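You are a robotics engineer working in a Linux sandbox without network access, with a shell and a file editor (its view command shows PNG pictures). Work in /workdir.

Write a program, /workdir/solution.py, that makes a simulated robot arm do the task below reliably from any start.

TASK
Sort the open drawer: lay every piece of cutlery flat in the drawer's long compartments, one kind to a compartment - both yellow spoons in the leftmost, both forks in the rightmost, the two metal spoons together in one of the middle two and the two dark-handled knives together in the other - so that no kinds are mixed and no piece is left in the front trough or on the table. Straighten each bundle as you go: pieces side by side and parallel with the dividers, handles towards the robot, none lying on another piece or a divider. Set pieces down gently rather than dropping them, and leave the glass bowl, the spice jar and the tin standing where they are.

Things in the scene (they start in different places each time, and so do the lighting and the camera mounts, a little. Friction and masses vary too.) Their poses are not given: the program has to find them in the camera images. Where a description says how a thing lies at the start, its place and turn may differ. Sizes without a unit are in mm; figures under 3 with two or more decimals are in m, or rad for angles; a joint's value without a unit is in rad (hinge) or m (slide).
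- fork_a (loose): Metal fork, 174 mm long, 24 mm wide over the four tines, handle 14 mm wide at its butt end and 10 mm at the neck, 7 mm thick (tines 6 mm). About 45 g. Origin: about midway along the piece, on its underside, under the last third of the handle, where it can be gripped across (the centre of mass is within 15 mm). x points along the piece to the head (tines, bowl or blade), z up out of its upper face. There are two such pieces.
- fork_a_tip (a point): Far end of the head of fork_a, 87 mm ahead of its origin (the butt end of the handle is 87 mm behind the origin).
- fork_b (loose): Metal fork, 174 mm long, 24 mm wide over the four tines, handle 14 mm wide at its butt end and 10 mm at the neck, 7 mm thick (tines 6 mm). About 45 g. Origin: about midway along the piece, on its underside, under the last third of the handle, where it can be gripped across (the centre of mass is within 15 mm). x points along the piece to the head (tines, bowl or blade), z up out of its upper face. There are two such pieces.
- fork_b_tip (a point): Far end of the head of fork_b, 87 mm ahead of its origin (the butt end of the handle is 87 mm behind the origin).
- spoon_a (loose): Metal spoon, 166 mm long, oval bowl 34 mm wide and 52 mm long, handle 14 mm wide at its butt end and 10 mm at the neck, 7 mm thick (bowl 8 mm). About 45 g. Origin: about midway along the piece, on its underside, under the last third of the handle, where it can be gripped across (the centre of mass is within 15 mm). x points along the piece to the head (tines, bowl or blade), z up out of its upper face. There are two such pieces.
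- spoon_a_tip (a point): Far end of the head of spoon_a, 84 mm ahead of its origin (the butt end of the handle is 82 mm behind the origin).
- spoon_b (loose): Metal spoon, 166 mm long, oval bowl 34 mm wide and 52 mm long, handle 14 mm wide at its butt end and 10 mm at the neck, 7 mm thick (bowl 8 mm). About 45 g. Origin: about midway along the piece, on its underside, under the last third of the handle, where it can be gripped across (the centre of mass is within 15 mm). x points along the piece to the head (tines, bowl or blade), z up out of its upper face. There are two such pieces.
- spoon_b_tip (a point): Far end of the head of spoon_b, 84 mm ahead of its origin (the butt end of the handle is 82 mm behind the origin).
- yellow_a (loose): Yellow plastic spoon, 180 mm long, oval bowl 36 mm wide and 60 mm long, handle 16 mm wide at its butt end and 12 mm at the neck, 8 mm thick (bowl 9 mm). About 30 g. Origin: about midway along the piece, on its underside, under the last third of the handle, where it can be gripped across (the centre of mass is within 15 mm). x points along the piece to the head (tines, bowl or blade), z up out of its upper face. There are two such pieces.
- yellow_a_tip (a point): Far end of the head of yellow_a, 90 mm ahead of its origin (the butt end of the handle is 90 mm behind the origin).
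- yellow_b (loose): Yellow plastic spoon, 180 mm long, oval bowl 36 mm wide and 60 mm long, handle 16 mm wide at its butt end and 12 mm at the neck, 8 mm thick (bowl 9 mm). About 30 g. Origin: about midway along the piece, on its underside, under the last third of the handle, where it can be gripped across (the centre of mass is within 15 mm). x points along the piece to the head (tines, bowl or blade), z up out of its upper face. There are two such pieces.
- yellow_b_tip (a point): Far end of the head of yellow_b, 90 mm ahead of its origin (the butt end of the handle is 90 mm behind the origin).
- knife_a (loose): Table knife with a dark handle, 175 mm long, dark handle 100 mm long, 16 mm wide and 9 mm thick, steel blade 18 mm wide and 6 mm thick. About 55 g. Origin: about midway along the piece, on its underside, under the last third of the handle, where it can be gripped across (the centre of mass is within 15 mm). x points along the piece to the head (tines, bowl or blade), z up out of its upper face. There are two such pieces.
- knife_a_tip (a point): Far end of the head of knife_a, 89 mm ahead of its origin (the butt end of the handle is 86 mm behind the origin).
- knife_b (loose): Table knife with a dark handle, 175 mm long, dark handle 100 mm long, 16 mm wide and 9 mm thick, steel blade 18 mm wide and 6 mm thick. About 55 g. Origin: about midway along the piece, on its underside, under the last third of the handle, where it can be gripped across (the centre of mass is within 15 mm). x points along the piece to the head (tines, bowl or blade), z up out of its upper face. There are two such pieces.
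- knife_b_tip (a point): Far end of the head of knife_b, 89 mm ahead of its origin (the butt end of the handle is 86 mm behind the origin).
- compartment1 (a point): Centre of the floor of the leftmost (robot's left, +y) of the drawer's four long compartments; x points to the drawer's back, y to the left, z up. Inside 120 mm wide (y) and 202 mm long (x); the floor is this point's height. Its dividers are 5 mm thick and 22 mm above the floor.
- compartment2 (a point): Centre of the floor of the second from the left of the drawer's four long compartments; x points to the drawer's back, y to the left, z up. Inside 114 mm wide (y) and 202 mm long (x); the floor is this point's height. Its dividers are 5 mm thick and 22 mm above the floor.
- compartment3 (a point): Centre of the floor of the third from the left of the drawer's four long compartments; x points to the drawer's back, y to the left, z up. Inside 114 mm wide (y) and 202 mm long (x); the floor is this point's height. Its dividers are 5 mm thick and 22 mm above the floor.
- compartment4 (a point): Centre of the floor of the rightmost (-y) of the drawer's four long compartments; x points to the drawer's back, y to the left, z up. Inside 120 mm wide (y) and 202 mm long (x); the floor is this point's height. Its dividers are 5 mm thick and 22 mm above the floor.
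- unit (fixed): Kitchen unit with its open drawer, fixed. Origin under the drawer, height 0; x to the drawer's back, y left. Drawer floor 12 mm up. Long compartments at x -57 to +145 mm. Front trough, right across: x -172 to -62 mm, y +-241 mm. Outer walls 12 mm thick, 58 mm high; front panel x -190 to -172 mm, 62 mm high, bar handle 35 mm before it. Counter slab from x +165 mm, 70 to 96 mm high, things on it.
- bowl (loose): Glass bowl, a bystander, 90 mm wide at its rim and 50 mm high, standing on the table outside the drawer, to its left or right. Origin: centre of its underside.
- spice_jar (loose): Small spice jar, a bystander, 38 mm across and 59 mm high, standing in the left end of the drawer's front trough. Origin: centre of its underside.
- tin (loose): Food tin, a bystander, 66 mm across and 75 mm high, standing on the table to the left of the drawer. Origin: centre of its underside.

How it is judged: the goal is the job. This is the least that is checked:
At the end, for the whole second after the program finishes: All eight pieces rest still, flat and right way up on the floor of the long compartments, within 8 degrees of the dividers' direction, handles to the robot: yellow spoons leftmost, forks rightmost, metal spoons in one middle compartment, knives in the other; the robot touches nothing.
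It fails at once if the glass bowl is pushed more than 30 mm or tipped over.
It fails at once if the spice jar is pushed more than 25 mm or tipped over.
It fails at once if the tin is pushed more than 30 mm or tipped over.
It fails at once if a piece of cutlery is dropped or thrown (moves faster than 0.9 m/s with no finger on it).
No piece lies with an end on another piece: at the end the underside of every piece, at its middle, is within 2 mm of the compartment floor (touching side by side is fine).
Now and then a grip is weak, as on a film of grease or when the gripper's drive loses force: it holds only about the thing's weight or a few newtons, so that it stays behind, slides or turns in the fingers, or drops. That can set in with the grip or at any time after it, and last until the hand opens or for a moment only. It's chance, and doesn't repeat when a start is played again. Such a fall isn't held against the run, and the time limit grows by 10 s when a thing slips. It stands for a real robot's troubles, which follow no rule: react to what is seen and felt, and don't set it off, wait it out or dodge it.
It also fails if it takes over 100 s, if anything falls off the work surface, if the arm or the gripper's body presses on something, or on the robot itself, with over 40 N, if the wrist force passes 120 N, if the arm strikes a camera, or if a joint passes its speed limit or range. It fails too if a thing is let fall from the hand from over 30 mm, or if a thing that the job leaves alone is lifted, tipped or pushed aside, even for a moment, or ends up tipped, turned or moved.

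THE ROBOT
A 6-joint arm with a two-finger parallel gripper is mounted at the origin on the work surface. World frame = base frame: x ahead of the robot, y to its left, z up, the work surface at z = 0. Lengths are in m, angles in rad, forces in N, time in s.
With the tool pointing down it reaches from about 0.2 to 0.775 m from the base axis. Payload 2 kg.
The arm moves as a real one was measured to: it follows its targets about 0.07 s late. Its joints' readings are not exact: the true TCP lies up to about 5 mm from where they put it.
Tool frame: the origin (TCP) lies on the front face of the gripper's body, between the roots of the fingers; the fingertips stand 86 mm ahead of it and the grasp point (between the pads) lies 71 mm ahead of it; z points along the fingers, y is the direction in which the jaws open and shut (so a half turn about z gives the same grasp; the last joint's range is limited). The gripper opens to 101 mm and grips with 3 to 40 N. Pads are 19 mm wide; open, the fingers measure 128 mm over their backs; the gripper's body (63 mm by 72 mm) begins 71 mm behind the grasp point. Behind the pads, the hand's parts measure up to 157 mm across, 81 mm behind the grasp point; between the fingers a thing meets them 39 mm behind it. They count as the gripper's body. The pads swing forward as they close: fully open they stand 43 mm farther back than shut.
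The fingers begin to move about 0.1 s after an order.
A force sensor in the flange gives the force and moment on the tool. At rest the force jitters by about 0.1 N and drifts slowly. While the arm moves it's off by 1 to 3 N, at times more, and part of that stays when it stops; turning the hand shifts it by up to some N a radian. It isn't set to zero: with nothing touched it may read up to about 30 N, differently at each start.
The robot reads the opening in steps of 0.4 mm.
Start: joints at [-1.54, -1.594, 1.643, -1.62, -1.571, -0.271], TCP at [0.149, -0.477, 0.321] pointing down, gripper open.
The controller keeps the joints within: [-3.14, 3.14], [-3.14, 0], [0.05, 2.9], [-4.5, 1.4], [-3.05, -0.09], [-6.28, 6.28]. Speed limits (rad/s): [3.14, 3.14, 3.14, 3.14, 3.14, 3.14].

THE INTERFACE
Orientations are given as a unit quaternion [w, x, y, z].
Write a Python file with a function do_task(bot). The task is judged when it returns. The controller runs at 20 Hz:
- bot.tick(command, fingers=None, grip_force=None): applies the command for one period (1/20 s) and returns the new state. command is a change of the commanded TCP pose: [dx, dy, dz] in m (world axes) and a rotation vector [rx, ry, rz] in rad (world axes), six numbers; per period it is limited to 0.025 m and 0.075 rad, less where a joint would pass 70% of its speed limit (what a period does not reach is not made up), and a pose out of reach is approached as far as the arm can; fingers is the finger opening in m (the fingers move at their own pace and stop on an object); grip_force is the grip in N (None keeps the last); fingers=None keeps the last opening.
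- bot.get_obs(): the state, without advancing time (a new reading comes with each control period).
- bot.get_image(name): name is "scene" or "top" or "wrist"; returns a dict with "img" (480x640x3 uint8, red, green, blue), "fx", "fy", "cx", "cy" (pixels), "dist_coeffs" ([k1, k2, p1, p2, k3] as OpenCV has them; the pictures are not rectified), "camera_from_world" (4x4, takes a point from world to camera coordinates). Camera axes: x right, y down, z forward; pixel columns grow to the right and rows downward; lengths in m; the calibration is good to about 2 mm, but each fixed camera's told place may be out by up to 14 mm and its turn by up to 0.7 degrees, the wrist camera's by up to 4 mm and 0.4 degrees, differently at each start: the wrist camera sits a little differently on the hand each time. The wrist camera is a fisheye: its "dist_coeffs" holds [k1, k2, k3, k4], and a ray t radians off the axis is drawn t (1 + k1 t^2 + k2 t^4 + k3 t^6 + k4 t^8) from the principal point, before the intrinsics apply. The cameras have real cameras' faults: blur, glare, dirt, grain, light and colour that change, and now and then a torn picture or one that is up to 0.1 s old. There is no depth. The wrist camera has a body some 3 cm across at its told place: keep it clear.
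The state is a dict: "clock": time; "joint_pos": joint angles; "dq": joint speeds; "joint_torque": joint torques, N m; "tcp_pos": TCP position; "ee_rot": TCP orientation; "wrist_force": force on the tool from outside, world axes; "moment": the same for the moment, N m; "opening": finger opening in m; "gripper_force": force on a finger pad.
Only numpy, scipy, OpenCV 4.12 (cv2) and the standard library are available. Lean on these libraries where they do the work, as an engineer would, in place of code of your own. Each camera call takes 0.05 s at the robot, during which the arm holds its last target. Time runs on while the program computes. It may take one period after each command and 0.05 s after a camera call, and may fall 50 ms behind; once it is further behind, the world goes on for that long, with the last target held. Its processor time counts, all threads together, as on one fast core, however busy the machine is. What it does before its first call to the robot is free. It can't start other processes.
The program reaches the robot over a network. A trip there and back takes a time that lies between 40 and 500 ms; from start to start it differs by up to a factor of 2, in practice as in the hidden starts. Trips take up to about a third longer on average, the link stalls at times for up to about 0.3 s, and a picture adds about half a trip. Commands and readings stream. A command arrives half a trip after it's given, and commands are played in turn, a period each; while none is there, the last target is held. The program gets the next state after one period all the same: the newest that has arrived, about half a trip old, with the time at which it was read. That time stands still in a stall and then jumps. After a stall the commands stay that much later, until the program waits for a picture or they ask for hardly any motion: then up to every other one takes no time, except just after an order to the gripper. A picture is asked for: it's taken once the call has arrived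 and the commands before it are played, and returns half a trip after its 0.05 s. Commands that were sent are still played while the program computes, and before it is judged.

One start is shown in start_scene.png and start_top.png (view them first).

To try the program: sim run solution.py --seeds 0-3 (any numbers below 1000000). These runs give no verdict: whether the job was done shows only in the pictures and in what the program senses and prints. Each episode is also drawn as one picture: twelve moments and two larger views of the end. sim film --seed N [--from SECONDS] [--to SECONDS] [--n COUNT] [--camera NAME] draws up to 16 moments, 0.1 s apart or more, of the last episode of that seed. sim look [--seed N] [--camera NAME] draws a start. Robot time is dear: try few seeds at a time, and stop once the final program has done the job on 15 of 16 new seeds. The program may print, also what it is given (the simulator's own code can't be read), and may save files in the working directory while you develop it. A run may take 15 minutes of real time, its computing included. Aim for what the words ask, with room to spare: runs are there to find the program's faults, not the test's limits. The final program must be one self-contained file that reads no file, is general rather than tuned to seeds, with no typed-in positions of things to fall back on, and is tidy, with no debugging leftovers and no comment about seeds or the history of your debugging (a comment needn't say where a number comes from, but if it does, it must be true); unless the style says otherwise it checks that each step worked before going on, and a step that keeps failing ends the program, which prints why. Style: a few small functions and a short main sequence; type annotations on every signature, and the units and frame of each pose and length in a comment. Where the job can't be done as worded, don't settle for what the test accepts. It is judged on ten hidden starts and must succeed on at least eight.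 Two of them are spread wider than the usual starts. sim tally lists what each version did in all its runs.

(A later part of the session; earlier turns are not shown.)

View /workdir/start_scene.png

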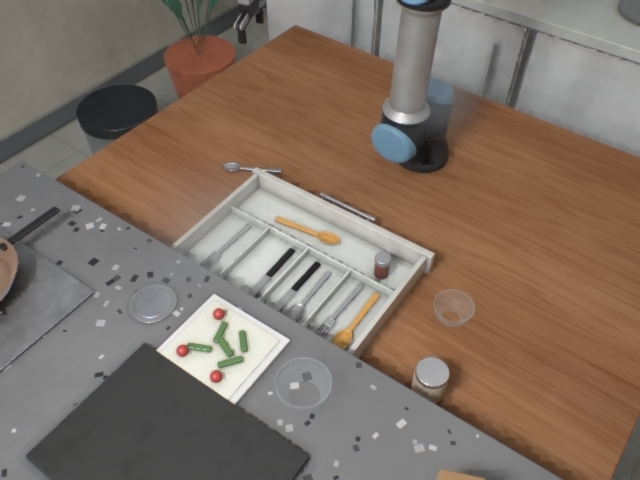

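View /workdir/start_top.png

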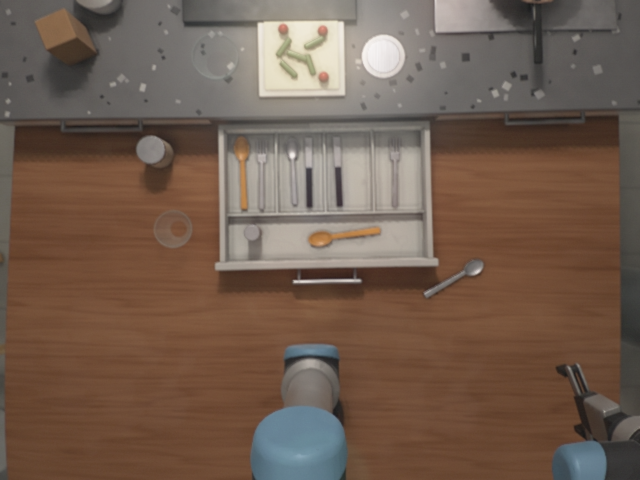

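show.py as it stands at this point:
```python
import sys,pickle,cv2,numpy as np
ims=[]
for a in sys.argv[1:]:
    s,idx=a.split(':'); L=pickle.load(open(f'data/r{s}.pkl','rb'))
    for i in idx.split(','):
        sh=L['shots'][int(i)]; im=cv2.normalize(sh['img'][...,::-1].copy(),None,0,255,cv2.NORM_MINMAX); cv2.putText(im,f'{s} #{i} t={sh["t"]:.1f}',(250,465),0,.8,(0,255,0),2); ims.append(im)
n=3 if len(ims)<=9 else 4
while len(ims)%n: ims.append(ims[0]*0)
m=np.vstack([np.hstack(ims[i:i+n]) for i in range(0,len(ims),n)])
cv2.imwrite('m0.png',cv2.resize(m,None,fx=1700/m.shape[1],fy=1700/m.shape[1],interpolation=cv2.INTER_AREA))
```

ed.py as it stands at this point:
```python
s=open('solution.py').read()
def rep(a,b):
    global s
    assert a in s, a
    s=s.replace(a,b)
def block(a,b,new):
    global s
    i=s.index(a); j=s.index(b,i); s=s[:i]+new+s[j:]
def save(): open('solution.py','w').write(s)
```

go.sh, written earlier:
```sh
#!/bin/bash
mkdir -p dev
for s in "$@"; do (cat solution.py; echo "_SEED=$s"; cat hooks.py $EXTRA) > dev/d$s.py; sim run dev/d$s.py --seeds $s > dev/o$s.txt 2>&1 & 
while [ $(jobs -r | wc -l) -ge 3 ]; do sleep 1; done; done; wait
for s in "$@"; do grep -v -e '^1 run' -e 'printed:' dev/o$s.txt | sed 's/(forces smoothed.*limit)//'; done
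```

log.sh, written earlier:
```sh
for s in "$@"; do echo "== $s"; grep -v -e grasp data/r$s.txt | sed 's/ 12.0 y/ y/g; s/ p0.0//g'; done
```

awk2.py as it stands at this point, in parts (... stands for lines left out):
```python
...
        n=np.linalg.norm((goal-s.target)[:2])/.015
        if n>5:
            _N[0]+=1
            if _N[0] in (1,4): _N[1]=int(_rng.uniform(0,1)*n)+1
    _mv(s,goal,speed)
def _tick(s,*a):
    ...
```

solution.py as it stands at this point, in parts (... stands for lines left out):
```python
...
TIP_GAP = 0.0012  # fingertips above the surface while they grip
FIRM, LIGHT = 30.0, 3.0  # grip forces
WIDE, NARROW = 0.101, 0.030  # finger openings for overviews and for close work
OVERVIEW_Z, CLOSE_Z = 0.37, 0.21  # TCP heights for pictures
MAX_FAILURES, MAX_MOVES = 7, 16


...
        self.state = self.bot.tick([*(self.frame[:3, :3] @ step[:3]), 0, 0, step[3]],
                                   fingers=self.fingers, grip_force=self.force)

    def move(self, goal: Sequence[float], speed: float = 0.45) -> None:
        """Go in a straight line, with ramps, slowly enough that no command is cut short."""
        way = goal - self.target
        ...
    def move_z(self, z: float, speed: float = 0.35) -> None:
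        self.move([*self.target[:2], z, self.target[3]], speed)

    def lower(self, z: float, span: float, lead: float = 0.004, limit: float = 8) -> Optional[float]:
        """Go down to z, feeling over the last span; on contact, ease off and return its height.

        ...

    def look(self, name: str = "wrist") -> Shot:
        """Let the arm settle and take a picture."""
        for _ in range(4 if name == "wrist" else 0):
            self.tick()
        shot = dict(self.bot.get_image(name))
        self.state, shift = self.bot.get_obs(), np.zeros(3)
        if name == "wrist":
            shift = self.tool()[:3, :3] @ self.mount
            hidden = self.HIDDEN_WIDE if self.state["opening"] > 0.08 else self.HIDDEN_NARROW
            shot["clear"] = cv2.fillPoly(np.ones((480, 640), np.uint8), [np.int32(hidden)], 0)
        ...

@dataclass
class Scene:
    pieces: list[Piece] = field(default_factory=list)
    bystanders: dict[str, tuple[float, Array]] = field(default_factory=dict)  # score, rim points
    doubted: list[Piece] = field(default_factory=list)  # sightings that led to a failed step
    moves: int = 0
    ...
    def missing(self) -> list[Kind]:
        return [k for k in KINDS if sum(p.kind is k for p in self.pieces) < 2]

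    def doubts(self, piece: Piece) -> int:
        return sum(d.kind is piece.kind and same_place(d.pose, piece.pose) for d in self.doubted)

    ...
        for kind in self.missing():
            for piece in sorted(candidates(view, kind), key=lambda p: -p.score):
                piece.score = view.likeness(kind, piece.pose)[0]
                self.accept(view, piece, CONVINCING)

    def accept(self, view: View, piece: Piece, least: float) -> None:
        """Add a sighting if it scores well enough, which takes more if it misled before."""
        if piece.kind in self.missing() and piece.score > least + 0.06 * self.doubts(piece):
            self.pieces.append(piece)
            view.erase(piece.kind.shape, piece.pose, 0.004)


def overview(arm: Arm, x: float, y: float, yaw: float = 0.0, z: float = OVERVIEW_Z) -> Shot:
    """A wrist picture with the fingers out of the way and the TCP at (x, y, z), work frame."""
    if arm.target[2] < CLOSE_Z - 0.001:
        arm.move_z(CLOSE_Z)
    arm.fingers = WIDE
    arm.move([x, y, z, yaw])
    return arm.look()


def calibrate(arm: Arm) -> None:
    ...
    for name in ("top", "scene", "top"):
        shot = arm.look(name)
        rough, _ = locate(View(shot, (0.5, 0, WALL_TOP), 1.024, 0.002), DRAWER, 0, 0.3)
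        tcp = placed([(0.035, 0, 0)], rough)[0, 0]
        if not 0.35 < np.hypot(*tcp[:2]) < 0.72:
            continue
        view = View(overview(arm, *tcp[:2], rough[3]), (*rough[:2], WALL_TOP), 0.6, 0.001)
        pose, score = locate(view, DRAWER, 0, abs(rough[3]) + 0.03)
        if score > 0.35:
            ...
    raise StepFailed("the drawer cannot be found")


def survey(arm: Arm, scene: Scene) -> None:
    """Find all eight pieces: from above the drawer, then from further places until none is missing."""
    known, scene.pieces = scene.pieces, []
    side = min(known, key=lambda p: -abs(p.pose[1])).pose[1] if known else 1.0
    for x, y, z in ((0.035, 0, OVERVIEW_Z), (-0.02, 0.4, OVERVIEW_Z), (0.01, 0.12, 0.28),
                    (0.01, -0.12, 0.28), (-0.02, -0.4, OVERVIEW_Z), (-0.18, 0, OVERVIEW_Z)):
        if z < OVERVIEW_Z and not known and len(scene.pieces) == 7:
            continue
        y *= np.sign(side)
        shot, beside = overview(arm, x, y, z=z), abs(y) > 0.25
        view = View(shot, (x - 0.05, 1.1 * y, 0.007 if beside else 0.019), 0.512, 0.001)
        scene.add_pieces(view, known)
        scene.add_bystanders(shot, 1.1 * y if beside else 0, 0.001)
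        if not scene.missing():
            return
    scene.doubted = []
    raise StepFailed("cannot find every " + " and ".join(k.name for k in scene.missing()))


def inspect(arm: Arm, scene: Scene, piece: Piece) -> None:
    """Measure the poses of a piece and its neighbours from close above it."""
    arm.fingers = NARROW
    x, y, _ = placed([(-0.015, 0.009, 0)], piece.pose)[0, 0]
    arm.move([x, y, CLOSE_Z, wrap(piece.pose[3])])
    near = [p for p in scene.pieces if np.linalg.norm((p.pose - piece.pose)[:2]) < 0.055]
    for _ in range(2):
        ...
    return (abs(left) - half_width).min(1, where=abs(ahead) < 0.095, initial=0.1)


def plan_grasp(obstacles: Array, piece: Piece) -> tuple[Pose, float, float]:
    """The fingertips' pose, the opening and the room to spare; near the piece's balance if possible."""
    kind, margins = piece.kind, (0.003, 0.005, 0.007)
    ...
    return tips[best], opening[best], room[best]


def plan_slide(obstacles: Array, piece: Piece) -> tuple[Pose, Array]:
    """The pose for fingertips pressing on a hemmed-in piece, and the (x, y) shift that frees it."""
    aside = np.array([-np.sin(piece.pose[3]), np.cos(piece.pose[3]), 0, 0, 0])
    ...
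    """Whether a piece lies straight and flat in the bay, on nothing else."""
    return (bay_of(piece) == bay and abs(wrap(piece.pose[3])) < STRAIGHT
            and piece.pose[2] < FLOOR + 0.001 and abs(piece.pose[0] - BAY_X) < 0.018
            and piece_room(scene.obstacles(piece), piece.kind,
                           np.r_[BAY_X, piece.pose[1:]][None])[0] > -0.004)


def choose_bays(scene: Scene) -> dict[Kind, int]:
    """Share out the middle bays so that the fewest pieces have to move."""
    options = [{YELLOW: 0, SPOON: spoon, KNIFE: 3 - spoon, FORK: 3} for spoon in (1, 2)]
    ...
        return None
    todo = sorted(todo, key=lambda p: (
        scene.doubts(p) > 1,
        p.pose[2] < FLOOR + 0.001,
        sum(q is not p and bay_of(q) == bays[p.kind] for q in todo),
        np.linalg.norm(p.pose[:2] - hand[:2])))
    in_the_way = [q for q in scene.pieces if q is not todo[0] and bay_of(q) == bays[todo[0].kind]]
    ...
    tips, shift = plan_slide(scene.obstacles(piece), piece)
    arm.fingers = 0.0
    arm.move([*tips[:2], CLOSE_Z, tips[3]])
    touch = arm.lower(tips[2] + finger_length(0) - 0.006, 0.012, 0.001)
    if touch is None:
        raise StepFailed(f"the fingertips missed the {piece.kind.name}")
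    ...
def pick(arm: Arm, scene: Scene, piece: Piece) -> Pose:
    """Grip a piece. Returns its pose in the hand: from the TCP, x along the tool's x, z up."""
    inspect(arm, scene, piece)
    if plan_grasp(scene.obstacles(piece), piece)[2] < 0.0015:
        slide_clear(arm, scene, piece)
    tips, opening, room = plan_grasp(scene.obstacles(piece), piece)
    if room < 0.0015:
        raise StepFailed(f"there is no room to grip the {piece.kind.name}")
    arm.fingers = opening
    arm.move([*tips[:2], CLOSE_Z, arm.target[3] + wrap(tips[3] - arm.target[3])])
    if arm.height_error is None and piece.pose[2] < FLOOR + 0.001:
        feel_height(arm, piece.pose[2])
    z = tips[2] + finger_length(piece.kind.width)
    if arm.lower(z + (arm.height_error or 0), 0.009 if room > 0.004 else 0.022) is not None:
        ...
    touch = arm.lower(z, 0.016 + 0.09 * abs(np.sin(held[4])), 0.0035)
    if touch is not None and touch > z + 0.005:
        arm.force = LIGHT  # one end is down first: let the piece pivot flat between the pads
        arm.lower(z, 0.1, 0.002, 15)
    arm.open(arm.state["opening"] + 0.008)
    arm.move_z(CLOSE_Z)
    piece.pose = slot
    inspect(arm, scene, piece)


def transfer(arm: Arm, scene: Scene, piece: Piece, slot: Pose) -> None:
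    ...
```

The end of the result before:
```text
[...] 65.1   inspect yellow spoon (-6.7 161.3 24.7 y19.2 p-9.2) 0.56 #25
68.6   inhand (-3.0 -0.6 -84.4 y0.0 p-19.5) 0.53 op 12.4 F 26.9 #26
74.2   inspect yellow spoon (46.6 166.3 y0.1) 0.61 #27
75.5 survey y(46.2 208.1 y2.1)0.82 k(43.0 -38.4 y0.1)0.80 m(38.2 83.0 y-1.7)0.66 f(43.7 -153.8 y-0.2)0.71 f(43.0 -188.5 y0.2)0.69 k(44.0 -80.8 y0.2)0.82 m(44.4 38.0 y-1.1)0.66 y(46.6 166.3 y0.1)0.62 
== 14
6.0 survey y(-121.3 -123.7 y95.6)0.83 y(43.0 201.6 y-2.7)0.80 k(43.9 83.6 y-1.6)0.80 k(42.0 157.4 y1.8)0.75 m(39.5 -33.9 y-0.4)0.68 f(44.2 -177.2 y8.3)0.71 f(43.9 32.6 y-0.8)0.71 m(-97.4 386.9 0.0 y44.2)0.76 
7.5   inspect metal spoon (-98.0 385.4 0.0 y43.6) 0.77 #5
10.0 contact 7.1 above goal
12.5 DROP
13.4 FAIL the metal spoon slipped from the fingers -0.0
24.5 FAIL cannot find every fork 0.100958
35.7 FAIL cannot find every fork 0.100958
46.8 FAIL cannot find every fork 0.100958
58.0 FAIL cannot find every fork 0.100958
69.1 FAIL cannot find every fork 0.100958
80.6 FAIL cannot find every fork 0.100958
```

```bash
cd /workdir; python3 show.py 13:25,26,27 14:7,9,10 12:25,16 3:16
```

View /workdir/m0.png

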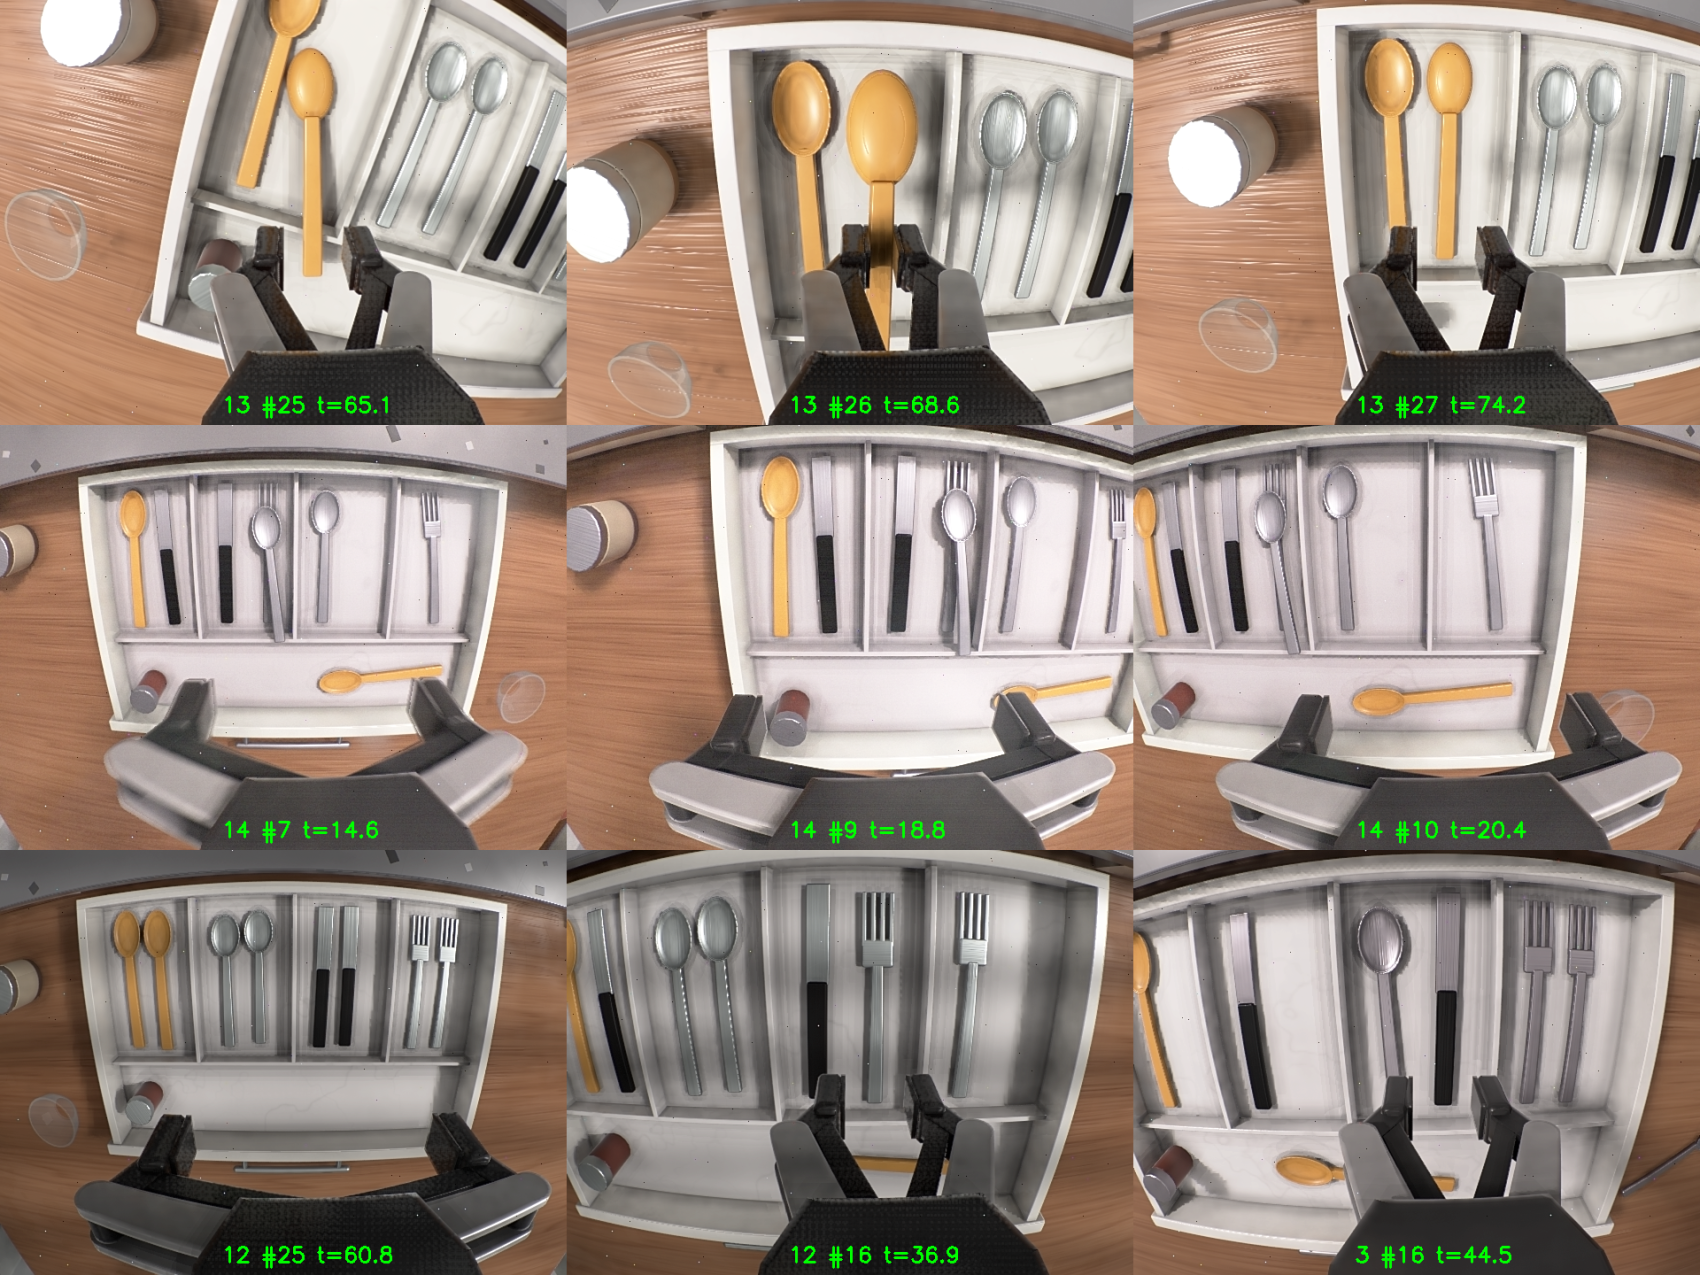

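```bash
cd /workdir; python3 - <<'E'
from ed import *
block("def survey(","def inspect(",'''def survey(arm: Arm, scene: Scene) -> None:
    """Find all eight pieces: from above the drawer, then from elsewhere until none is missing."""
    known, spots = scene.pieces, list(VIEWPOINTS)
    scene.pieces = [p for p in known if not in_drawer(p.pose) and not scene.doubts(p)]
    if known:
        lost_y = scene.doubted[-1].pose[1] if scene.doubted else 0.0
        spots[1:5] = sorted(spots[1:5], key=lambda spot: abs(spot[1] - lost_y))
    for x, y, z in spots:
        shot, beside = overview(arm, x, y, z), abs(y) > 0.25
        view = View(shot, (x - 0.05, 1.1 * y, 0.007 if beside else 0.019), 0.512, 0.001)
        scene.add_pieces(view, known)
        scene.add_bystanders(shot, 1.1 * y if beside else 0, 0.001)
        if not scene.missing():
            return
    scene.doubted = []
    raise StepFailed("cannot find every " + " and ".join(k.name for k in scene.missing()))


''')
rep("def overview(arm: Arm, x: float, y: float, yaw: float = 0.0, z: float = OVERVIEW_Z)","def overview(arm: Arm, x: float, y: float, z: float, yaw: float = 0.0)")
rep("overview(arm, *tcp[:2], rough[3])","overview(arm, *tcp, rough[3])")
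rep("placed([(0.035, 0, 0)], rough)","placed(VIEWPOINTS[:1], rough)")
rep("    arm.move([x, y, z, yaw])\n","    arm.move([x, y, z, yaw])\n    arm.open(WIDE)\n")
rep("OVERVIEW_Z, CLOSE_Z = 0.37, 0.21  # TCP heights for pictures\n",'''CLOSE_Z = 0.21  # TCP height for a close look at one piece
# TCP (x, y, z) for overviews, drawer frame: its middle, either side, closer in, then in front.
VIEWPOINTS = ((0.035, 0, 0.37), (-0.02, 0.4, 0.37), (-0.02, -0.4, 0.37), (0.01, -0.12, 0.28),
              (0.01, 0.12, 0.28), (-0.18, 0.48, 0.37), (-0.18, 0, 0.37), (-0.18, -0.48, 0.37))
''')
rep("""                self.accept(view, piece, CONVINCING)
""","""                self.accept(view, piece, CONVINCING)
        for old in known:  # a piece that another has fallen on is still there
            if old.kind in self.missing() and not self.doubts(old) and any(
                    p.kind is not old.kind and overlap(p, old) for p in self.pieces):
                self.pieces.insert(0, old)
""")
rep("    pieces: list[Piece] = field(default_factory=list)\n","    pieces: list[Piece] = field(default_factory=list)  # those that came to rest last are last\n")
rep("    def doubts(","""    def lies_on_another(self, piece: Piece) -> bool:
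        return any(overlap(piece, p) for p in self.pieces[:self.pieces.index(piece)])

    def doubts(""")
block("def plan_grasp","def plan_slide",'''def overlap(a: Piece, b: Piece) -> bool:
    return piece_room(placed(b.kind.shape.points, b.pose)[0], a.kind, a.pose[None])[0] < -0.004


def plan_grasp(obstacles: Array, piece: Piece, on_another: bool = False
               ) -> tuple[Pose, float, float]:
    """The fingertips' pose, the opening and the room to spare, near the balance point if possible.

    A piece that lies on another may also be taken with the fingertips above the lower one."""
    kind, margins = piece.kind, (0.003, 0.005, 0.007)
    x, left, right, rise = np.array(list(product(
        kind.balance + np.arange(-0.05, 0.006, 0.005), margins, margins, (0, 0.009 * on_another)))).T
    tips = np.tile(piece.pose, (len(x), 1))
    tips[:, :3] = placed(np.c_[x, (left - right) / 2, 0 * x], piece.pose)[0]
    tips[:, 2] = np.maximum(tips[:, 2] - 0.004, FLOOR * in_drawer(tips) + rise) + TIP_GAP
    opening = kind.width + left + right
    room = np.minimum(hand_room(obstacles, tips, opening), np.minimum(left, right))
    best = np.argmax(room + 5 * np.minimum(room, 0.002) - 0.15 * abs(x - kind.balance) - rise)
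    return tips[best], opening[best], room[best]


''')
rep("""    if plan_grasp(scene.obstacles(piece), piece)[2] < 0.0015:""","""    if plan_grasp(scene.obstacles(piece), piece, scene.lies_on_another(piece))[2] < 0.0015:""")
rep("room = plan_grasp(scene.obstacles(piece), piece)","room = plan_grasp(scene.obstacles(piece), piece, scene.lies_on_another(piece))")
rep("if arm.height_error is None and piece.pose[2] < FLOOR + 0.001:\n        feel_height(arm, piece.pose[2])","if arm.height_error is None and tips[2] < FLOOR + 0.0015:\n        feel_height(arm, FLOOR * in_drawer(tips))")
block("            and piece_room(scene.obstacles(piece), piece.kind,","def choose_bays","            and not scene.lies_on_another(piece))\n\n\n")
rep("        p.pose[2] < FLOOR + 0.001,\n","        p.pose[2] < FLOOR + 0.001 and not scene.lies_on_another(p),\n")
rep("    piece.pose = slot\n","    piece.pose = slot\n    scene.pieces.sort(key=lambda p: p is piece)\n")
rep("        arm.lower(z, 0.1, 0.002, 15)","        arm.wait(8)\n        arm.lower(z, 0.1, 0.002)")
block("    def lower(","    def open(",'''    def lower(self, z: float, span: float, lead: float = 0.004) -> Optional[float]:
        """Go down to z, feeling over the last span; on contact, ease off and return its height.

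        The target leads the last reading by at most lead, which caps the force at any delay."""
        free, held_up = self.state["wrist_force"][2], 0
        if self.target[2] > z + span:
            self.move_z(z + span, 0.25)
        while self.target[2] > z + 1e-6:
            height = self.measured()[2]
            pushed = self.state["wrist_force"][2] - free > 8 and height < self.target[2] + 2 * lead
            if pushed or held_up > 30:
                self.move_z(height + 0.0003)
                return height + 0.0003
            step = np.clip(max(z, height - lead) - self.target[2], -0.002, 0)
            held_up = held_up + 1 if step > -0.0001 else 0
            self.tick([0, 0, step, 0])
        return None

''')
rep("    def move(self",'''    def wait(self, ticks: int) -> None:
        for _ in range(ticks):
            self.tick()

    def facing(self, yaw: float) -> float:
        """The equivalent of a yaw that takes the least turning without winding the wrist up."""
        nearest = self.target[3] + wrap(yaw - self.target[3])
        return nearest if abs(nearest) < 3.6 else wrap(yaw)

    def move(self''')
rep("""        for _ in range(4 if name == "wrist" else 0):
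            self.tick()
""","""        self.wait(4 if name == "wrist" else 0)
""")
rep("""        if name == "wrist":
            shift""","""        if (np.linalg.norm((self.measured() - self.target)[:3]) > 0.003
                and np.abs(self.state["dq"]).max() < 0.01):
            self.target[:3] = self.measured()[:3]  # the target was out of reach
        if name == "wrist":
            shift""")
rep("CLOSE_Z, wrap(piece.pose[3])])","CLOSE_Z, arm.facing(piece.pose[3])])")
rep("arm.target[3] + wrap(tips[3] - arm.target[3])","arm.facing(tips[3])")
rep("finger_length(0) - 0.006, 0.012, 0.001)","finger_length(0) + (arm.height_error or 0) - 0.006, 0.012, 0.0012)")
save()
E
sed -i 's/_N\[0\] in (1,4)/_N[0] in (1,)/' awk2.py
EXTRA=awk2.py ./go.sh 14 & ./go.sh 28 31; wait; bash log.sh 14 | sed 's/{.*//' | grep -v -e placed | head -20; awk 'length>100' solution.py; sed -n '/^# -* arm/,$p' solution.py
```

```text
seed 28: ran (57.68 s, 3.8 s of it while the program computed)
  peaks : {'wrist_N': 23.98, 'joint_speed': 0.57}
    The drawer is sorted.
seed 28 drawn, picture: /workdir/pics/film_27_28.png
seed 31: ran (51.89 s, 2.95 s of it while the program computed)
  peaks : {'wrist_N': 47.96, 'joint_speed': 0.55}
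    The drawer is sorted.
seed 31 drawn, picture: /workdir/pics/film_26_31.png
seed 14: stopped at 100.01 s: out of time (100.01 s, 15.25 s of it while the program computed)
  peaks : {'wrist_N': 18.43, 'joint_speed': 0.41}
    At 13 s: the metal spoon slipped from the fingers.
    At 29 s: cannot find every metal spoon.
    At 45 s: cannot find every metal spoon.
    At 61 s: cannot find every metal spoon.
    At 77 s: cannot find every metal spoon.
    At 94 s: cannot find every metal spoon.
seed 14 drawn, picture: /workdir/pics/film_25_14.png
== 14
6.0 survey y(-121.4 -123.7 y95.5)0.83 y(43.0 201.5 y-2.6)0.79 k(44.0 83.6 y-1.6)0.80 k(42.0 157.5 y1.8)0.75 m(39.6 -33.9 y-0.4)0.69 f(43.9 32.8 y-0.7)0.72 f(44.2 -177.2 y8.4)0.70 m(-96.9 386.3 0.0 y43.4)0.77 
7.5   inspect metal spoon (-97.9 385.5 0.0 y43.7) 0.77 #5
10.0 contact 7.1 above goal
10.5   picked (-7.0 0.0 -85.7 y0.0) op 10.2 F 27.7 herr 0.1
12.5 DROP
13.5 FAIL the metal spoon slipped from the fingers -0.0
28.6 FAIL cannot find every metal spoon 0.100958
44.9 FAIL cannot find every metal spoon 0.100958
61.1 FAIL cannot find every metal spoon 0.100958
77.3 FAIL cannot find every metal spoon 0.100958
93.6 FAIL cannot find every metal spoon 0.100958
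    """Find the drawer roughly with a fixed camera, then exactly from above, and work in its frame."""
            shot["camera"] = shot["camera"] @ transform(rough[:3], Rotation.from_euler("z", rough[3]))
        kind.balance + np.arange(-0.05, 0.006, 0.005), margins, margins, (0, 0.009 * on_another)))).T
        slots = np.array([(BAY_X, BAY_Y[bay] + y, FLOOR, 0, 0) for y in np.arange(-0.04, 0.04, 0.001)])
        mates = [p for p in scene.pieces if p is not piece and p.kind is piece.kind and bay_of(p) == bay]
    """Touch the surface (its z, work frame) under the fingertips to learn the arm's height error."""
# ---------------------------------------------------------------- arm

def transform(position: Sequence[float], rotation: Rotation) -> Array:
    return np.r_[np.c_[rotation.as_matrix(), position], [[0, 0, 0, 1]]]


def finger_length(opening: float) -> float:
    """How far the fingertips stand ahead of the TCP; they swing on links as they close."""
    return 0.0302 + np.sqrt(0.055 ** 2 - (0.0032 + opening / 2) ** 2)


class Arm:
    """The robot with its tool pointing down. Targets are TCP [x, y, z, yaw], work frame."""

    # What the hand hides in the wrist picture (pixels), by finger opening.
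    HIDDEN_WIDE = [(75, 480), (75, 380), (120, 365), (180, 290), (235, 290), (240, 370),
                   (470, 370), (478, 286), (535, 286), (590, 355), (640, 365), (640, 480)]
    HIDDEN_NARROW = [(215, 480), (220, 310), (275, 246), (328, 246), (328, 345), (374, 345),
                     (374, 246), (430, 246), (500, 310), (555, 480)]

    def __init__(self, bot: Any) -> None:
        self.bot, self.state = bot, bot.get_obs()
        self.frame = np.eye(4)  # world from work frame
        self.target = self.measured()
        self.mount = np.zeros(3)  # see mount_error
        self.height_error: Optional[float] = None  # TCP z as read less true z, found by touch
        self.fingers, self.force = WIDE, FIRM

    def tool(self) -> Array:
        """World from tool frame (4x4)."""
        return transform(self.state["tcp_pos"],
                         Rotation.from_quat(np.roll(self.state["ee_rot"], -1)))

    def measured(self) -> Array:
        tool = np.linalg.inv(self.frame) @ self.tool()
        return np.r_[tool[:3, 3], np.arctan2(tool[1, 0], tool[0, 0])]

    def work_in(self, pose: Pose) -> None:
        """Make a pose in the world frame the work frame. The arm must be at rest."""
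        self.frame = transform(pose[:3], Rotation.from_euler("z", pose[3]))
        self.target = self.measured()

    def tick(self, step: Sequence[float] = (0, 0, 0, 0)) -> None:
        self.target = self.target + step
        self.state = self.bot.tick([*(self.frame[:3, :3] @ step[:3]), 0, 0, step[3]],
                                   fingers=self.fingers, grip_force=self.force)

    def wait(self, ticks: int) -> None:
        for _ in range(ticks):
            self.tick()

    def facing(self, yaw: float) -> float:
        """The equivalent of a yaw that takes the least turning without winding the wrist up."""
        nearest = self.target[3] + wrap(yaw - self.target[3])
        return nearest if abs(nearest) < 3.6 else wrap(yaw)

    def move(self, goal: Sequence[float], speed: float = 0.45) -> None:
        """Go in a straight line, with ramps, slowly enough that no command is cut short."""
        way = goal - self.target
        ticks = max(np.linalg.norm(way[:3]) / speed * 20, abs(way[3]) / 0.072,
                    (abs(way[3]) + np.linalg.norm(way[:2]) / 0.4) / 0.1, 1)
        pace = np.convolve(np.ones(int(np.ceil(ticks))), np.ones(min(6, int(ticks) + 2)))
        for share in pace / pace.sum():
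            self.tick(way * share)

    def move_z(self, z: float, speed: float = 0.35) -> None:
        self.move([*self.target[:2], z, self.target[3]], speed)

    def lower(self, z: float, span: float, lead: float = 0.004) -> Optional[float]:
        """Go down to z, feeling over the last span; on contact, ease off and return its height.

        The target leads the last reading by at most lead, which caps the force at any delay."""
        free, held_up = self.state["wrist_force"][2], 0
        if self.target[2] > z + span:
            self.move_z(z + span, 0.25)
        while self.target[2] > z + 1e-6:
            height = self.measured()[2]
            pushed = self.state["wrist_force"][2] - free > 8 and height < self.target[2] + 2 * lead
            if pushed or held_up > 30:
                self.move_z(height + 0.0003)
                return height + 0.0003
            step = np.clip(max(z, height - lead) - self.target[2], -0.002, 0)
            held_up = held_up + 1 if step > -0.0001 else 0
            self.tick([0, 0, step, 0])
        return None

    def open(self, opening: float) -> None:
        """Set the fingers to an opening and wait for them."""
        self.fingers, self.force = opening, FIRM
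        for _ in range(40):
            if abs(self.state["opening"] - opening) < 0.003:
                return
            self.tick()

    def grip(self) -> bool:
        """Shut the fingers, wait until they stop, and tell whether they hold something firmly."""
        self.fingers = 0.0
        start = last = self.state
        for _ in range(50):
            self.tick()
            if abs(self.state["opening"] - last["opening"]) > 0.0005:
                last = self.state
            elif (last["opening"] < start["opening"] - 0.002
                  and self.state["clock"] - last["clock"] > 0.12):
                break
        return self.holding() and self.state["gripper_force"] > FIRM / 3

    def holding(self) -> bool:
        return self.state["opening"] > 0.003

    def look(self, name: str = "wrist") -> Shot:
        """Let the arm settle and take a picture."""
        self.wait(4 if name == "wrist" else 0)
        shot = dict(self.bot.get_image(name))
        self.state, shift = self.bot.get_obs(), np.zeros(3)
        if (np.linalg.norm((self.measured() - self.target)[:3]) > 0.003
                and np.abs(self.state["dq"]).max() < 0.01):
            self.target[:3] = self.measured()[:3]  # the target was out of reach
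        if name == "wrist":
            shift = self.tool()[:3, :3] @ self.mount
            hidden = self.HIDDEN_WIDE if self.state["opening"] > 0.08 else self.HIDDEN_NARROW
            shot["clear"] = cv2.fillPoly(np.ones((480, 640), np.uint8), [np.int32(hidden)], 0)
        shot["camera"] = (shot["camera_from_world"] @ transform(shift, Rotation.identity())
                          @ self.frame)
        return shot


# ---------------------------------------------------------------- finding things

@dataclass
class Scene:
    pieces: list[Piece] = field(default_factory=list)  # those that came to rest last are last
    bystanders: dict[str, tuple[float, Array]] = field(default_factory=dict)  # score, rim points
    doubted: list[Piece] = field(default_factory=list)  # sightings that led to a failed step
    moves: int = 0

    def obstacles(self, *ignored: Piece) -> Array:
        """Points (n, 3) along the top edges of everything but the ignored pieces, work frame."""
        rims = [rim for _, rim in self.bystanders.values()]
        pieces = [placed(p.kind.shape.points, p.pose)[0] for p in self.pieces if p not in ignored]
        return np.vstack([DRAWER.points, COUNTER.points, *rims, *pieces])

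    def missing(self) -> list[Kind]:
        return [k for k in KINDS if sum(p.kind is k for p in self.pieces) < 2]

    def lies_on_another(self, piece: Piece) -> bool:
        return any(overlap(piece, p) for p in self.pieces[:self.pieces.index(piece)])

    def doubts(self, piece: Piece) -> int:
        return sum(d.kind is piece.kind and same_place(d.pose, piece.pose) for d in self.doubted)

    def add_bystanders(self, shot: Shot, y: float, pixel: float) -> None:
        """Keep the best sighting of each: the jar in the trough (y = 0), the others around y."""
        sought = ([("tin", TIN, 0.0), ("bowl", BOWL, 0.0)] if y else [("jar", JAR, FLOOR)])
        centre, size = ((-0.08, y), 0.48) if y else ((TROUGH_X, BAY_Y[0]), 0.128)
        for name, shape, z in sought:
            view = View(shot, (*centre, z + shape.points[0, 2]), size, pixel)
            pose, score = locate(view, shape, z)
            if score > self.bystanders.get(name, (CONVINCING,))[0] and in_drawer(pose) != bool(y):
                self.bystanders[name] = score, placed(shape.points * [1.1, 1.1, 1], pose)[0]

    def add_pieces(self, view: View, known: list[Piece]) -> None:
        """Add the missing pieces that the view shows: where last seen, or else anywhere."""
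        view.erase(DRAWER, np.zeros(5), 0.004)
        for piece in self.pieces:
            view.erase(piece.kind.shape, piece.pose, 0.004)
        for old in known:
            if old.kind in self.missing():
                new = fit(view, old.kind, old.pose, 0.006)
                if np.all(abs(new.pose - old.pose)[:4] < [0.005, 0.0055, 0.005, 0.05]):
                    new.pose, new.inspected = (old if old.inspected else new).pose, old.inspected
                    self.accept(view, new, 0.85 * CONVINCING)
        for kind in self.missing():
            for piece in sorted(candidates(view, kind), key=lambda p: -p.score):
                piece.score = view.likeness(kind, piece.pose)[0]
                self.accept(view, piece, CONVINCING)
        for old in known:  # a piece that another has fallen on is still there
            if old.kind in self.missing() and not self.doubts(old) and any(
                    p.kind is not old.kind and overlap(p, old) for p in self.pieces):
                self.pieces.insert(0, old)

    def accept(self, view: View, piece: Piece, least: float) -> None:
        """Add a sighting if it scores well enough, which takes more if it misled before."""
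        if piece.kind in self.missing() and piece.score > least + 0.06 * self.doubts(piece):
            self.pieces.append(piece)
            view.erase(piece.kind.shape, piece.pose, 0.004)


def overview(arm: Arm, x: float, y: float, z: float, yaw: float = 0.0) -> Shot:
    """A wrist picture with the fingers out of the way and the TCP at (x, y, z), work frame."""
    if arm.target[2] < CLOSE_Z - 0.001:
        arm.move_z(CLOSE_Z)
    arm.fingers = WIDE
    arm.move([x, y, z, yaw])
    arm.open(WIDE)
    return arm.look()


def calibrate(arm: Arm) -> None:
    """Find how the wrist camera sits on the hand from where it sees the fingers."""
    for _ in range(3):
        shot = arm.look()
        error, score = mount_error({**shot, "camera": shot["camera_from_world"] @ arm.tool(),
                                    "clear": np.ones_like(shot["clear"])})
        if score > CONVINCING:
            arm.mount = error
            return
    raise StepFailed("the wrist camera does not show the fingers")


def find_drawer(arm: Arm, scene: Scene) -> None:
    """Find the drawer roughly with a fixed camera, then exactly from above, and work in its frame."""
    for name in ("top", "scene", "top"):
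        shot = arm.look(name)
        rough, _ = locate(View(shot, (0.5, 0, WALL_TOP), 1.024, 0.002), DRAWER, 0, 0.3)
        tcp = placed(VIEWPOINTS[:1], rough)[0, 0]
        if not 0.35 < np.hypot(*tcp[:2]) < 0.72:
            continue
        view = View(overview(arm, *tcp, rough[3]), (*rough[:2], WALL_TOP), 0.6, 0.001)
        pose, score = locate(view, DRAWER, 0, abs(rough[3]) + 0.03)
        if score > 0.35:
            arm.work_in(pose)
            shot["camera"] = shot["camera"] @ transform(rough[:3], Rotation.from_euler("z", rough[3]))
            for y in (-0.45, 0, 0.45):
                scene.add_bystanders(shot, y, 0.002)
            return
    raise StepFailed("the drawer cannot be found")


def survey(arm: Arm, scene: Scene) -> None:
    """Find all eight pieces: from above the drawer, then from elsewhere until none is missing."""
    known, spots = scene.pieces, list(VIEWPOINTS)
    scene.pieces = [p for p in known if not in_drawer(p.pose) and not scene.doubts(p)]
    if known:
        lost_y = scene.doubted[-1].pose[1] if scene.doubted else 0.0
        spots[1:5] = sorted(spots[1:5], key=lambda spot: abs(spot[1] - lost_y))
    for x, y, z in spots:
        shot, beside = overview(arm, x, y, z), abs(y) > 0.25
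        view = View(shot, (x - 0.05, 1.1 * y, 0.007 if beside else 0.019), 0.512, 0.001)
        scene.add_pieces(view, known)
        scene.add_bystanders(shot, 1.1 * y if beside else 0, 0.001)
        if not scene.missing():
            return
    scene.doubted = []
    raise StepFailed("cannot find every " + " and ".join(k.name for k in scene.missing()))


def inspect(arm: Arm, scene: Scene, piece: Piece) -> None:
    """Measure the poses of a piece and its neighbours from close above it."""
    arm.fingers = NARROW
    x, y, _ = placed([(-0.015, 0.009, 0)], piece.pose)[0, 0]
    arm.move([x, y, CLOSE_Z, arm.facing(piece.pose[3])])
    near = [p for p in scene.pieces if np.linalg.norm((p.pose - piece.pose)[:2]) < 0.055]
    for _ in range(2):
        view = View(arm.look(), piece.pose[:3] + [0, 0, 0.007], 0.24, 0.001)
        sightings = {p: fit(view, p.kind, p.pose, 0.008) for p in near}
        if sightings[piece].score > 0.85 * CONVINCING:
            for p, seen in sightings.items():
                if p is piece or seen.score > CONVINCING:
                    p.pose, p.score, p.inspected = seen.pose, seen.score, True
            return
    raise StepFailed(f"the {piece.kind.name} is not where it should be")


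# ---------------------------------------------------------------- planning

def relative(points: Array, poses: Array) -> tuple[Array, Array, Array]:
    """How far ahead of, left of and above each of poses (m, 5) the nearby points are: (m, n)."""
    points = points[np.all((points[:, :2] > poses[:, :2].min(0) - 0.11) &
                           (points[:, :2] < poses[:, :2].max(0) + 0.11), axis=1)]
    offset = points - poses[:, None, :3]
    level = (offset[..., 0] + 1j * offset[..., 1]) * np.exp(-1j * poses[:, 3:4])
    return level.real, level.imag, offset[..., 2]


def hand_room(obstacles: Array, tips: Array, opening: Array) -> Array:
    """The least sideways gap between obstacles and the hand, its fingertips at poses (m, 5)."""
    ahead, left, above = relative(obstacles, tips)
    half_depth = np.interp(above, [0.028, 0.035, 0.078, 0.082], [0.0095, 0.017, 0.017, 0.032])
    half_width = np.interp(above, [0.028, 0.048], [0.0135, 0.028]) + opening.reshape(-1, 1) / 2
    gap = np.maximum(abs(ahead) - half_depth, abs(left) - half_width)
    return gap.min(1, where=above > -0.002, initial=0.1)


def piece_room(obstacles: Array, kind: Kind, poses: Array) -> Array:
    """The least sideways gap between obstacles and a piece lying at poses (m, 5)."""
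    ahead, left, _ = relative(obstacles, poses)
    half_width = np.where(ahead > kind.neck - 0.005, kind.shape.points[:, 1].max(), 0.008)
    return (abs(left) - half_width).min(1, where=abs(ahead) < 0.095, initial=0.1)


def overlap(a: Piece, b: Piece) -> bool:
    return piece_room(placed(b.kind.shape.points, b.pose)[0], a.kind, a.pose[None])[0] < -0.004


def plan_grasp(obstacles: Array, piece: Piece, on_another: bool = False
               ) -> tuple[Pose, float, float]:
    """The fingertips' pose, the opening and the room to spare, near the balance point if possible.

    A piece that lies on another may also be taken with the fingertips above the lower one."""
    kind, margins = piece.kind, (0.003, 0.005, 0.007)
    x, left, right, rise = np.array(list(product(
        kind.balance + np.arange(-0.05, 0.006, 0.005), margins, margins, (0, 0.009 * on_another)))).T
    tips = np.tile(piece.pose, (len(x), 1))
    tips[:, :3] = placed(np.c_[x, (left - right) / 2, 0 * x], piece.pose)[0]
    tips[:, 2] = np.maximum(tips[:, 2] - 0.004, FLOOR * in_drawer(tips) + rise) + TIP_GAP
    opening = kind.width + left + right
    room = np.minimum(hand_room(obstacles, tips, opening), np.minimum(left, right))
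    best = np.argmax(room + 5 * np.minimum(room, 0.002) - 0.15 * abs(x - kind.balance) - rise)
    return tips[best], opening[best], room[best]


def plan_slide(obstacles: Array, piece: Piece) -> tuple[Pose, Array]:
    """The pose for fingertips pressing on a hemmed-in piece, and the (x, y) shift that frees it."""
    aside = np.array([-np.sin(piece.pose[3]), np.cos(piece.pose[3]), 0, 0, 0])
    options = []
    tight = min(piece_room(obstacles, piece.kind, piece.pose[None])[0], 0) - 0.001
    for side in (1, -1):
        for shift in side * np.arange(0.003, 0.04, 0.003):
            there = Piece(piece.kind, piece.pose + shift * aside, 0)
            if piece_room(obstacles, piece.kind, there.pose[None])[0] < tight:
                break
            options.append((min(plan_grasp(obstacles, there)[2], 0.006) - 0.01 * abs(shift), shift))
    room, shift = max(options, default=(0, 0))
    spots = [(x, y, 0.008) for x in (0, -0.01, 0.01, -0.02) for y in np.arange(-0.01, 0.011, 0.002)]
    tips = np.array([(*spot, wrap(2 * piece.pose[3] + np.pi) / 2, 0)
                     for spot in placed(spots, piece.pose)[0]])
    gaps = hand_room(obstacles[obstacles[:, 2] > piece.pose[2] + 0.01], tips, np.zeros(1))
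    best = np.argmax(np.minimum(gaps, 0.004) - np.abs(spots) @ [0.05, 0.2, 0])
    if min(room, gaps[best]) < 0.0005:
        raise StepFailed(f"the {piece.kind.name} is hemmed in")
    return tips[best], shift * aside[:2]


def bay_of(piece: Piece) -> Optional[int]:
    if in_drawer(piece.pose) and piece.pose[0] > -0.06:
        return int(np.argmin(abs(np.array(BAY_Y) - piece.pose[1])))
    return None


def is_tidy(scene: Scene, piece: Piece, bay: int) -> bool:
    """Whether a piece lies straight and flat in the bay, on nothing else."""
    return (bay_of(piece) == bay and abs(wrap(piece.pose[3])) < STRAIGHT
            and piece.pose[2] < FLOOR + 0.001 and abs(piece.pose[0] - BAY_X) < 0.018
            and not scene.lies_on_another(piece))


def choose_bays(scene: Scene) -> dict[Kind, int]:
    """Share out the middle bays so that the fewest pieces have to move."""
    options = [{YELLOW: 0, SPOON: spoon, KNIFE: 3 - spoon, FORK: 3} for spoon in (1, 2)]
    return max(options, key=lambda bays: sum(bay_of(p) == bays[p.kind] for p in scene.pieces))


def plan_slot(scene: Scene, piece: Piece, bay: Optional[int]) -> Optional[Pose]:
    """Where to lay a piece in a bay (None: the trough), beside its mate or leaving room for it."""
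    if bay is None:
        slots = np.array([(TROUGH_X, y, FLOOR, np.pi / 2, 0) for y in np.arange(-0.13, 0.04, 0.01)])
        wish = slots[0, 1]
    else:
        slots = np.array([(BAY_X, BAY_Y[bay] + y, FLOOR, 0, 0) for y in np.arange(-0.04, 0.04, 0.001)])
        mates = [p for p in scene.pieces if p is not piece and p.kind is piece.kind and bay_of(p) == bay]
        wish = mates[0].pose[1] if mates else BAY_Y[bay] - 0.027 * np.sign(BAY_Y[bay])
    obstacles = scene.obstacles(piece)
    room = np.minimum(hand_room(obstacles, slots, np.array(piece.kind.width + 0.008)),
                      piece_room(obstacles, piece.kind, slots))
    best = np.argmax(np.minimum(room, 0.006) - 0.02 * abs(slots[:, 1] - wish))
    return slots[best] if room[best] > 0.003 else None


def next_move(scene: Scene, hand: Array) -> Optional[tuple[Piece, Pose]]:
    """The piece to move next and where to, given the TCP target; None once all are tidy."""
    bays = choose_bays(scene)
    todo = [p for p in scene.pieces if not is_tidy(scene, p, bays[p.kind])]
    if not todo:
        return None
    todo = sorted(todo, key=lambda p: (
        scene.doubts(p) > 1,
        p.pose[2] < FLOOR + 0.001 and not scene.lies_on_another(p),
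        sum(q is not p and bay_of(q) == bays[p.kind] for q in todo),
        np.linalg.norm(p.pose[:2] - hand[:2])))
    in_the_way = [q for q in scene.pieces if q is not todo[0] and bay_of(q) == bays[todo[0].kind]]
    for piece, bay in ([(p, bays[p.kind]) for p in todo] +
                       [(q, None) for q in in_the_way if q in todo] +
                       [(q, bays[q.kind]) for q in in_the_way]):
        slot = plan_slot(scene, piece, bay)
        if slot is not None:
            return piece, slot
    raise StepFailed(f"there is no room for the {todo[0].kind.name}")


# ---------------------------------------------------------------- handling

def slide_clear(arm: Arm, scene: Scene, piece: Piece) -> None:
    """Press on a piece with the shut fingertips and draw it aside to where it can be gripped."""
    tips, shift = plan_slide(scene.obstacles(piece), piece)
    arm.fingers = 0.0
    arm.move([*tips[:2], CLOSE_Z, tips[3]])
    touch = arm.lower(tips[2] + finger_length(0) + (arm.height_error or 0) - 0.006, 0.012, 0.0012)
    if touch is None:
        raise StepFailed(f"the fingertips missed the {piece.kind.name}")
    arm.move_z(touch - 0.0005)
    arm.move(arm.target + [*shift, 0, 0], 0.04)
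    arm.move_z(CLOSE_Z)
    piece.pose = piece.pose + [*shift, 0, 0, 0]
    inspect(arm, scene, piece)


def feel_height(arm: Arm, surface: float) -> None:
    """Touch the surface (its z, work frame) under the fingertips to learn the arm's height error."""
    expected = surface + finger_length(arm.fingers)
    touch = arm.lower(expected + 0.004, 0.009) or arm.lower(expected - 0.007, 0.012, 0.0012)
    if touch is None or touch > expected + 0.0055:
        raise StepFailed("the fingertips do not find the surface where it should be")
    arm.height_error = touch - expected


def pick(arm: Arm, scene: Scene, piece: Piece) -> Pose:
    """Grip a piece. Returns its pose in the hand: from the TCP, x along the tool's x, z up."""
    inspect(arm, scene, piece)
    if plan_grasp(scene.obstacles(piece), piece, scene.lies_on_another(piece))[2] < 0.0015:
        slide_clear(arm, scene, piece)
    tips, opening, room = plan_grasp(scene.obstacles(piece), piece, scene.lies_on_another(piece))
    if room < 0.0015:
        raise StepFailed(f"there is no room to grip the {piece.kind.name}")
    arm.fingers = opening
    arm.move([*tips[:2], CLOSE_Z, arm.facing(tips[3])])
    if arm.height_error is None and tips[2] < FLOOR + 0.0015:
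        feel_height(arm, FLOOR * in_drawer(tips))
    z = tips[2] + finger_length(piece.kind.width)
    if arm.lower(z + (arm.height_error or 0), 0.009 if room > 0.004 else 0.022) is not None:
        raise StepFailed(f"the fingers met something above the {piece.kind.name}")
    for _ in range(3):
        if arm.grip():
            ahead, _, _ = relative(piece.pose[None, :3], tips[None])
            return np.array([ahead[0, 0], 0, piece.pose[2] - z, 0, piece.pose[4]])
        arm.open(opening)
    raise StepFailed(f"the fingers get no firm hold of the {piece.kind.name}")


def lift(arm: Arm, piece: Piece, held: Pose, slot: Pose) -> bool:
    """Raise the piece over what lies on its way, and tell whether it came along."""
    only_dividers = bay_of(piece) is not None and abs(wrap(slot[3] - piece.pose[3])) < 0.5
    arm.move_z((0.062 if only_dividers else 0.102) + 0.09 * abs(np.sin(held[4])) - held[2], 0.25)
    for _ in range(15):
        if arm.measured()[2] < arm.target[2] - 0.015:
            arm.tick()
    return arm.holding()


def see_in_hand(arm: Arm, kind: Kind, held: Pose) -> Pose:
    """The pose in the hand (see pick) as the wrist camera shows it; it may have slid or turned."""
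    shot = arm.look()
    if not arm.holding():
        raise StepFailed(f"the {kind.name} slipped from the fingers")
    hand = transform(arm.target[:3], Rotation.from_euler("z", arm.target[3]))
    view = View({**shot, "camera": shot["camera"] @ hand}, (0.03, 0, held[2]), 0.2, 0.001)
    (still, still_score), (moved, moved_score) = (
        maximise(lambda p: view.likeness(kind, p), held, reach)
        for reach in ([0.004, 0.001, 0, 0, 0], [0.04, 0.001, 0.004, 0, 0.9]))
    return moved if still_score < 0.75 * moved_score else still


def place(arm: Arm, scene: Scene, piece: Piece, held: Pose, slot: Pose) -> None:
    """Carry the gripped piece to the slot, set it down and see that it lies there."""
    carry_z = arm.target[2]
    arm.move([*placed([-held[:3]], slot)[0, 0, :2], carry_z, slot[3]], 0.3)
    held = see_in_hand(arm, piece.kind, held)
    arm.move([*placed([-held[:3]], slot)[0, 0, :2], carry_z, slot[3]])
    z = FLOOR + TIP_GAP + finger_length(arm.state["opening"]) + (arm.height_error or 0)
    touch = arm.lower(z, 0.016 + 0.09 * abs(np.sin(held[4])), 0.0035)
    if touch is not None and touch > z + 0.005:
        arm.force = LIGHT  # one end is down first: let the piece pivot flat between the pads
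        arm.wait(8)
        arm.lower(z, 0.1, 0.002)
    arm.open(arm.state["opening"] + 0.008)
    arm.move_z(CLOSE_Z)
    piece.pose = slot
    scene.pieces.sort(key=lambda p: p is piece)
    inspect(arm, scene, piece)


def transfer(arm: Arm, scene: Scene, piece: Piece, slot: Pose) -> None:
    scene.moves += 1
    if scene.moves > MAX_MOVES:
        raise StepFailed("the pieces do not stay as they are laid")
    try:
        for _ in range(3):
            held = pick(arm, scene, piece)
            if lift(arm, piece, held, slot):
                return place(arm, scene, piece, held, slot)
            print(f"The {piece.kind.name} stayed behind.")
        raise StepFailed(f"the {piece.kind.name} cannot be lifted")
    except StepFailed:
        scene.doubted.append(piece)
        raise


def sort_drawer(arm: Arm, scene: Scene) -> None:
    """Move pieces until a fresh survey finds nothing left to do."""
    survey(arm, scene)
    while next_move(scene, arm.target):
        while move := next_move(scene, arm.target):
            transfer(arm, scene, *move)
        survey(arm, scene)


def do_task(bot: Any) -> None:
    cv2.setNumThreads(1)
    arm, scene = Arm(bot), Scene()
    try:
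        calibrate(arm)
        find_drawer(arm, scene)
    except StepFailed as failure:
        print(f"Stopped: {failure}.")
        return
    for _ in range(MAX_FAILURES):
        try:
            sort_drawer(arm, scene)
            print("The drawer is sorted.")
            return
        except StepFailed as failure:
            print(f"At {arm.state['clock']:.0f} s: {failure}.")
    print("Stopped: too many steps failed.")
```

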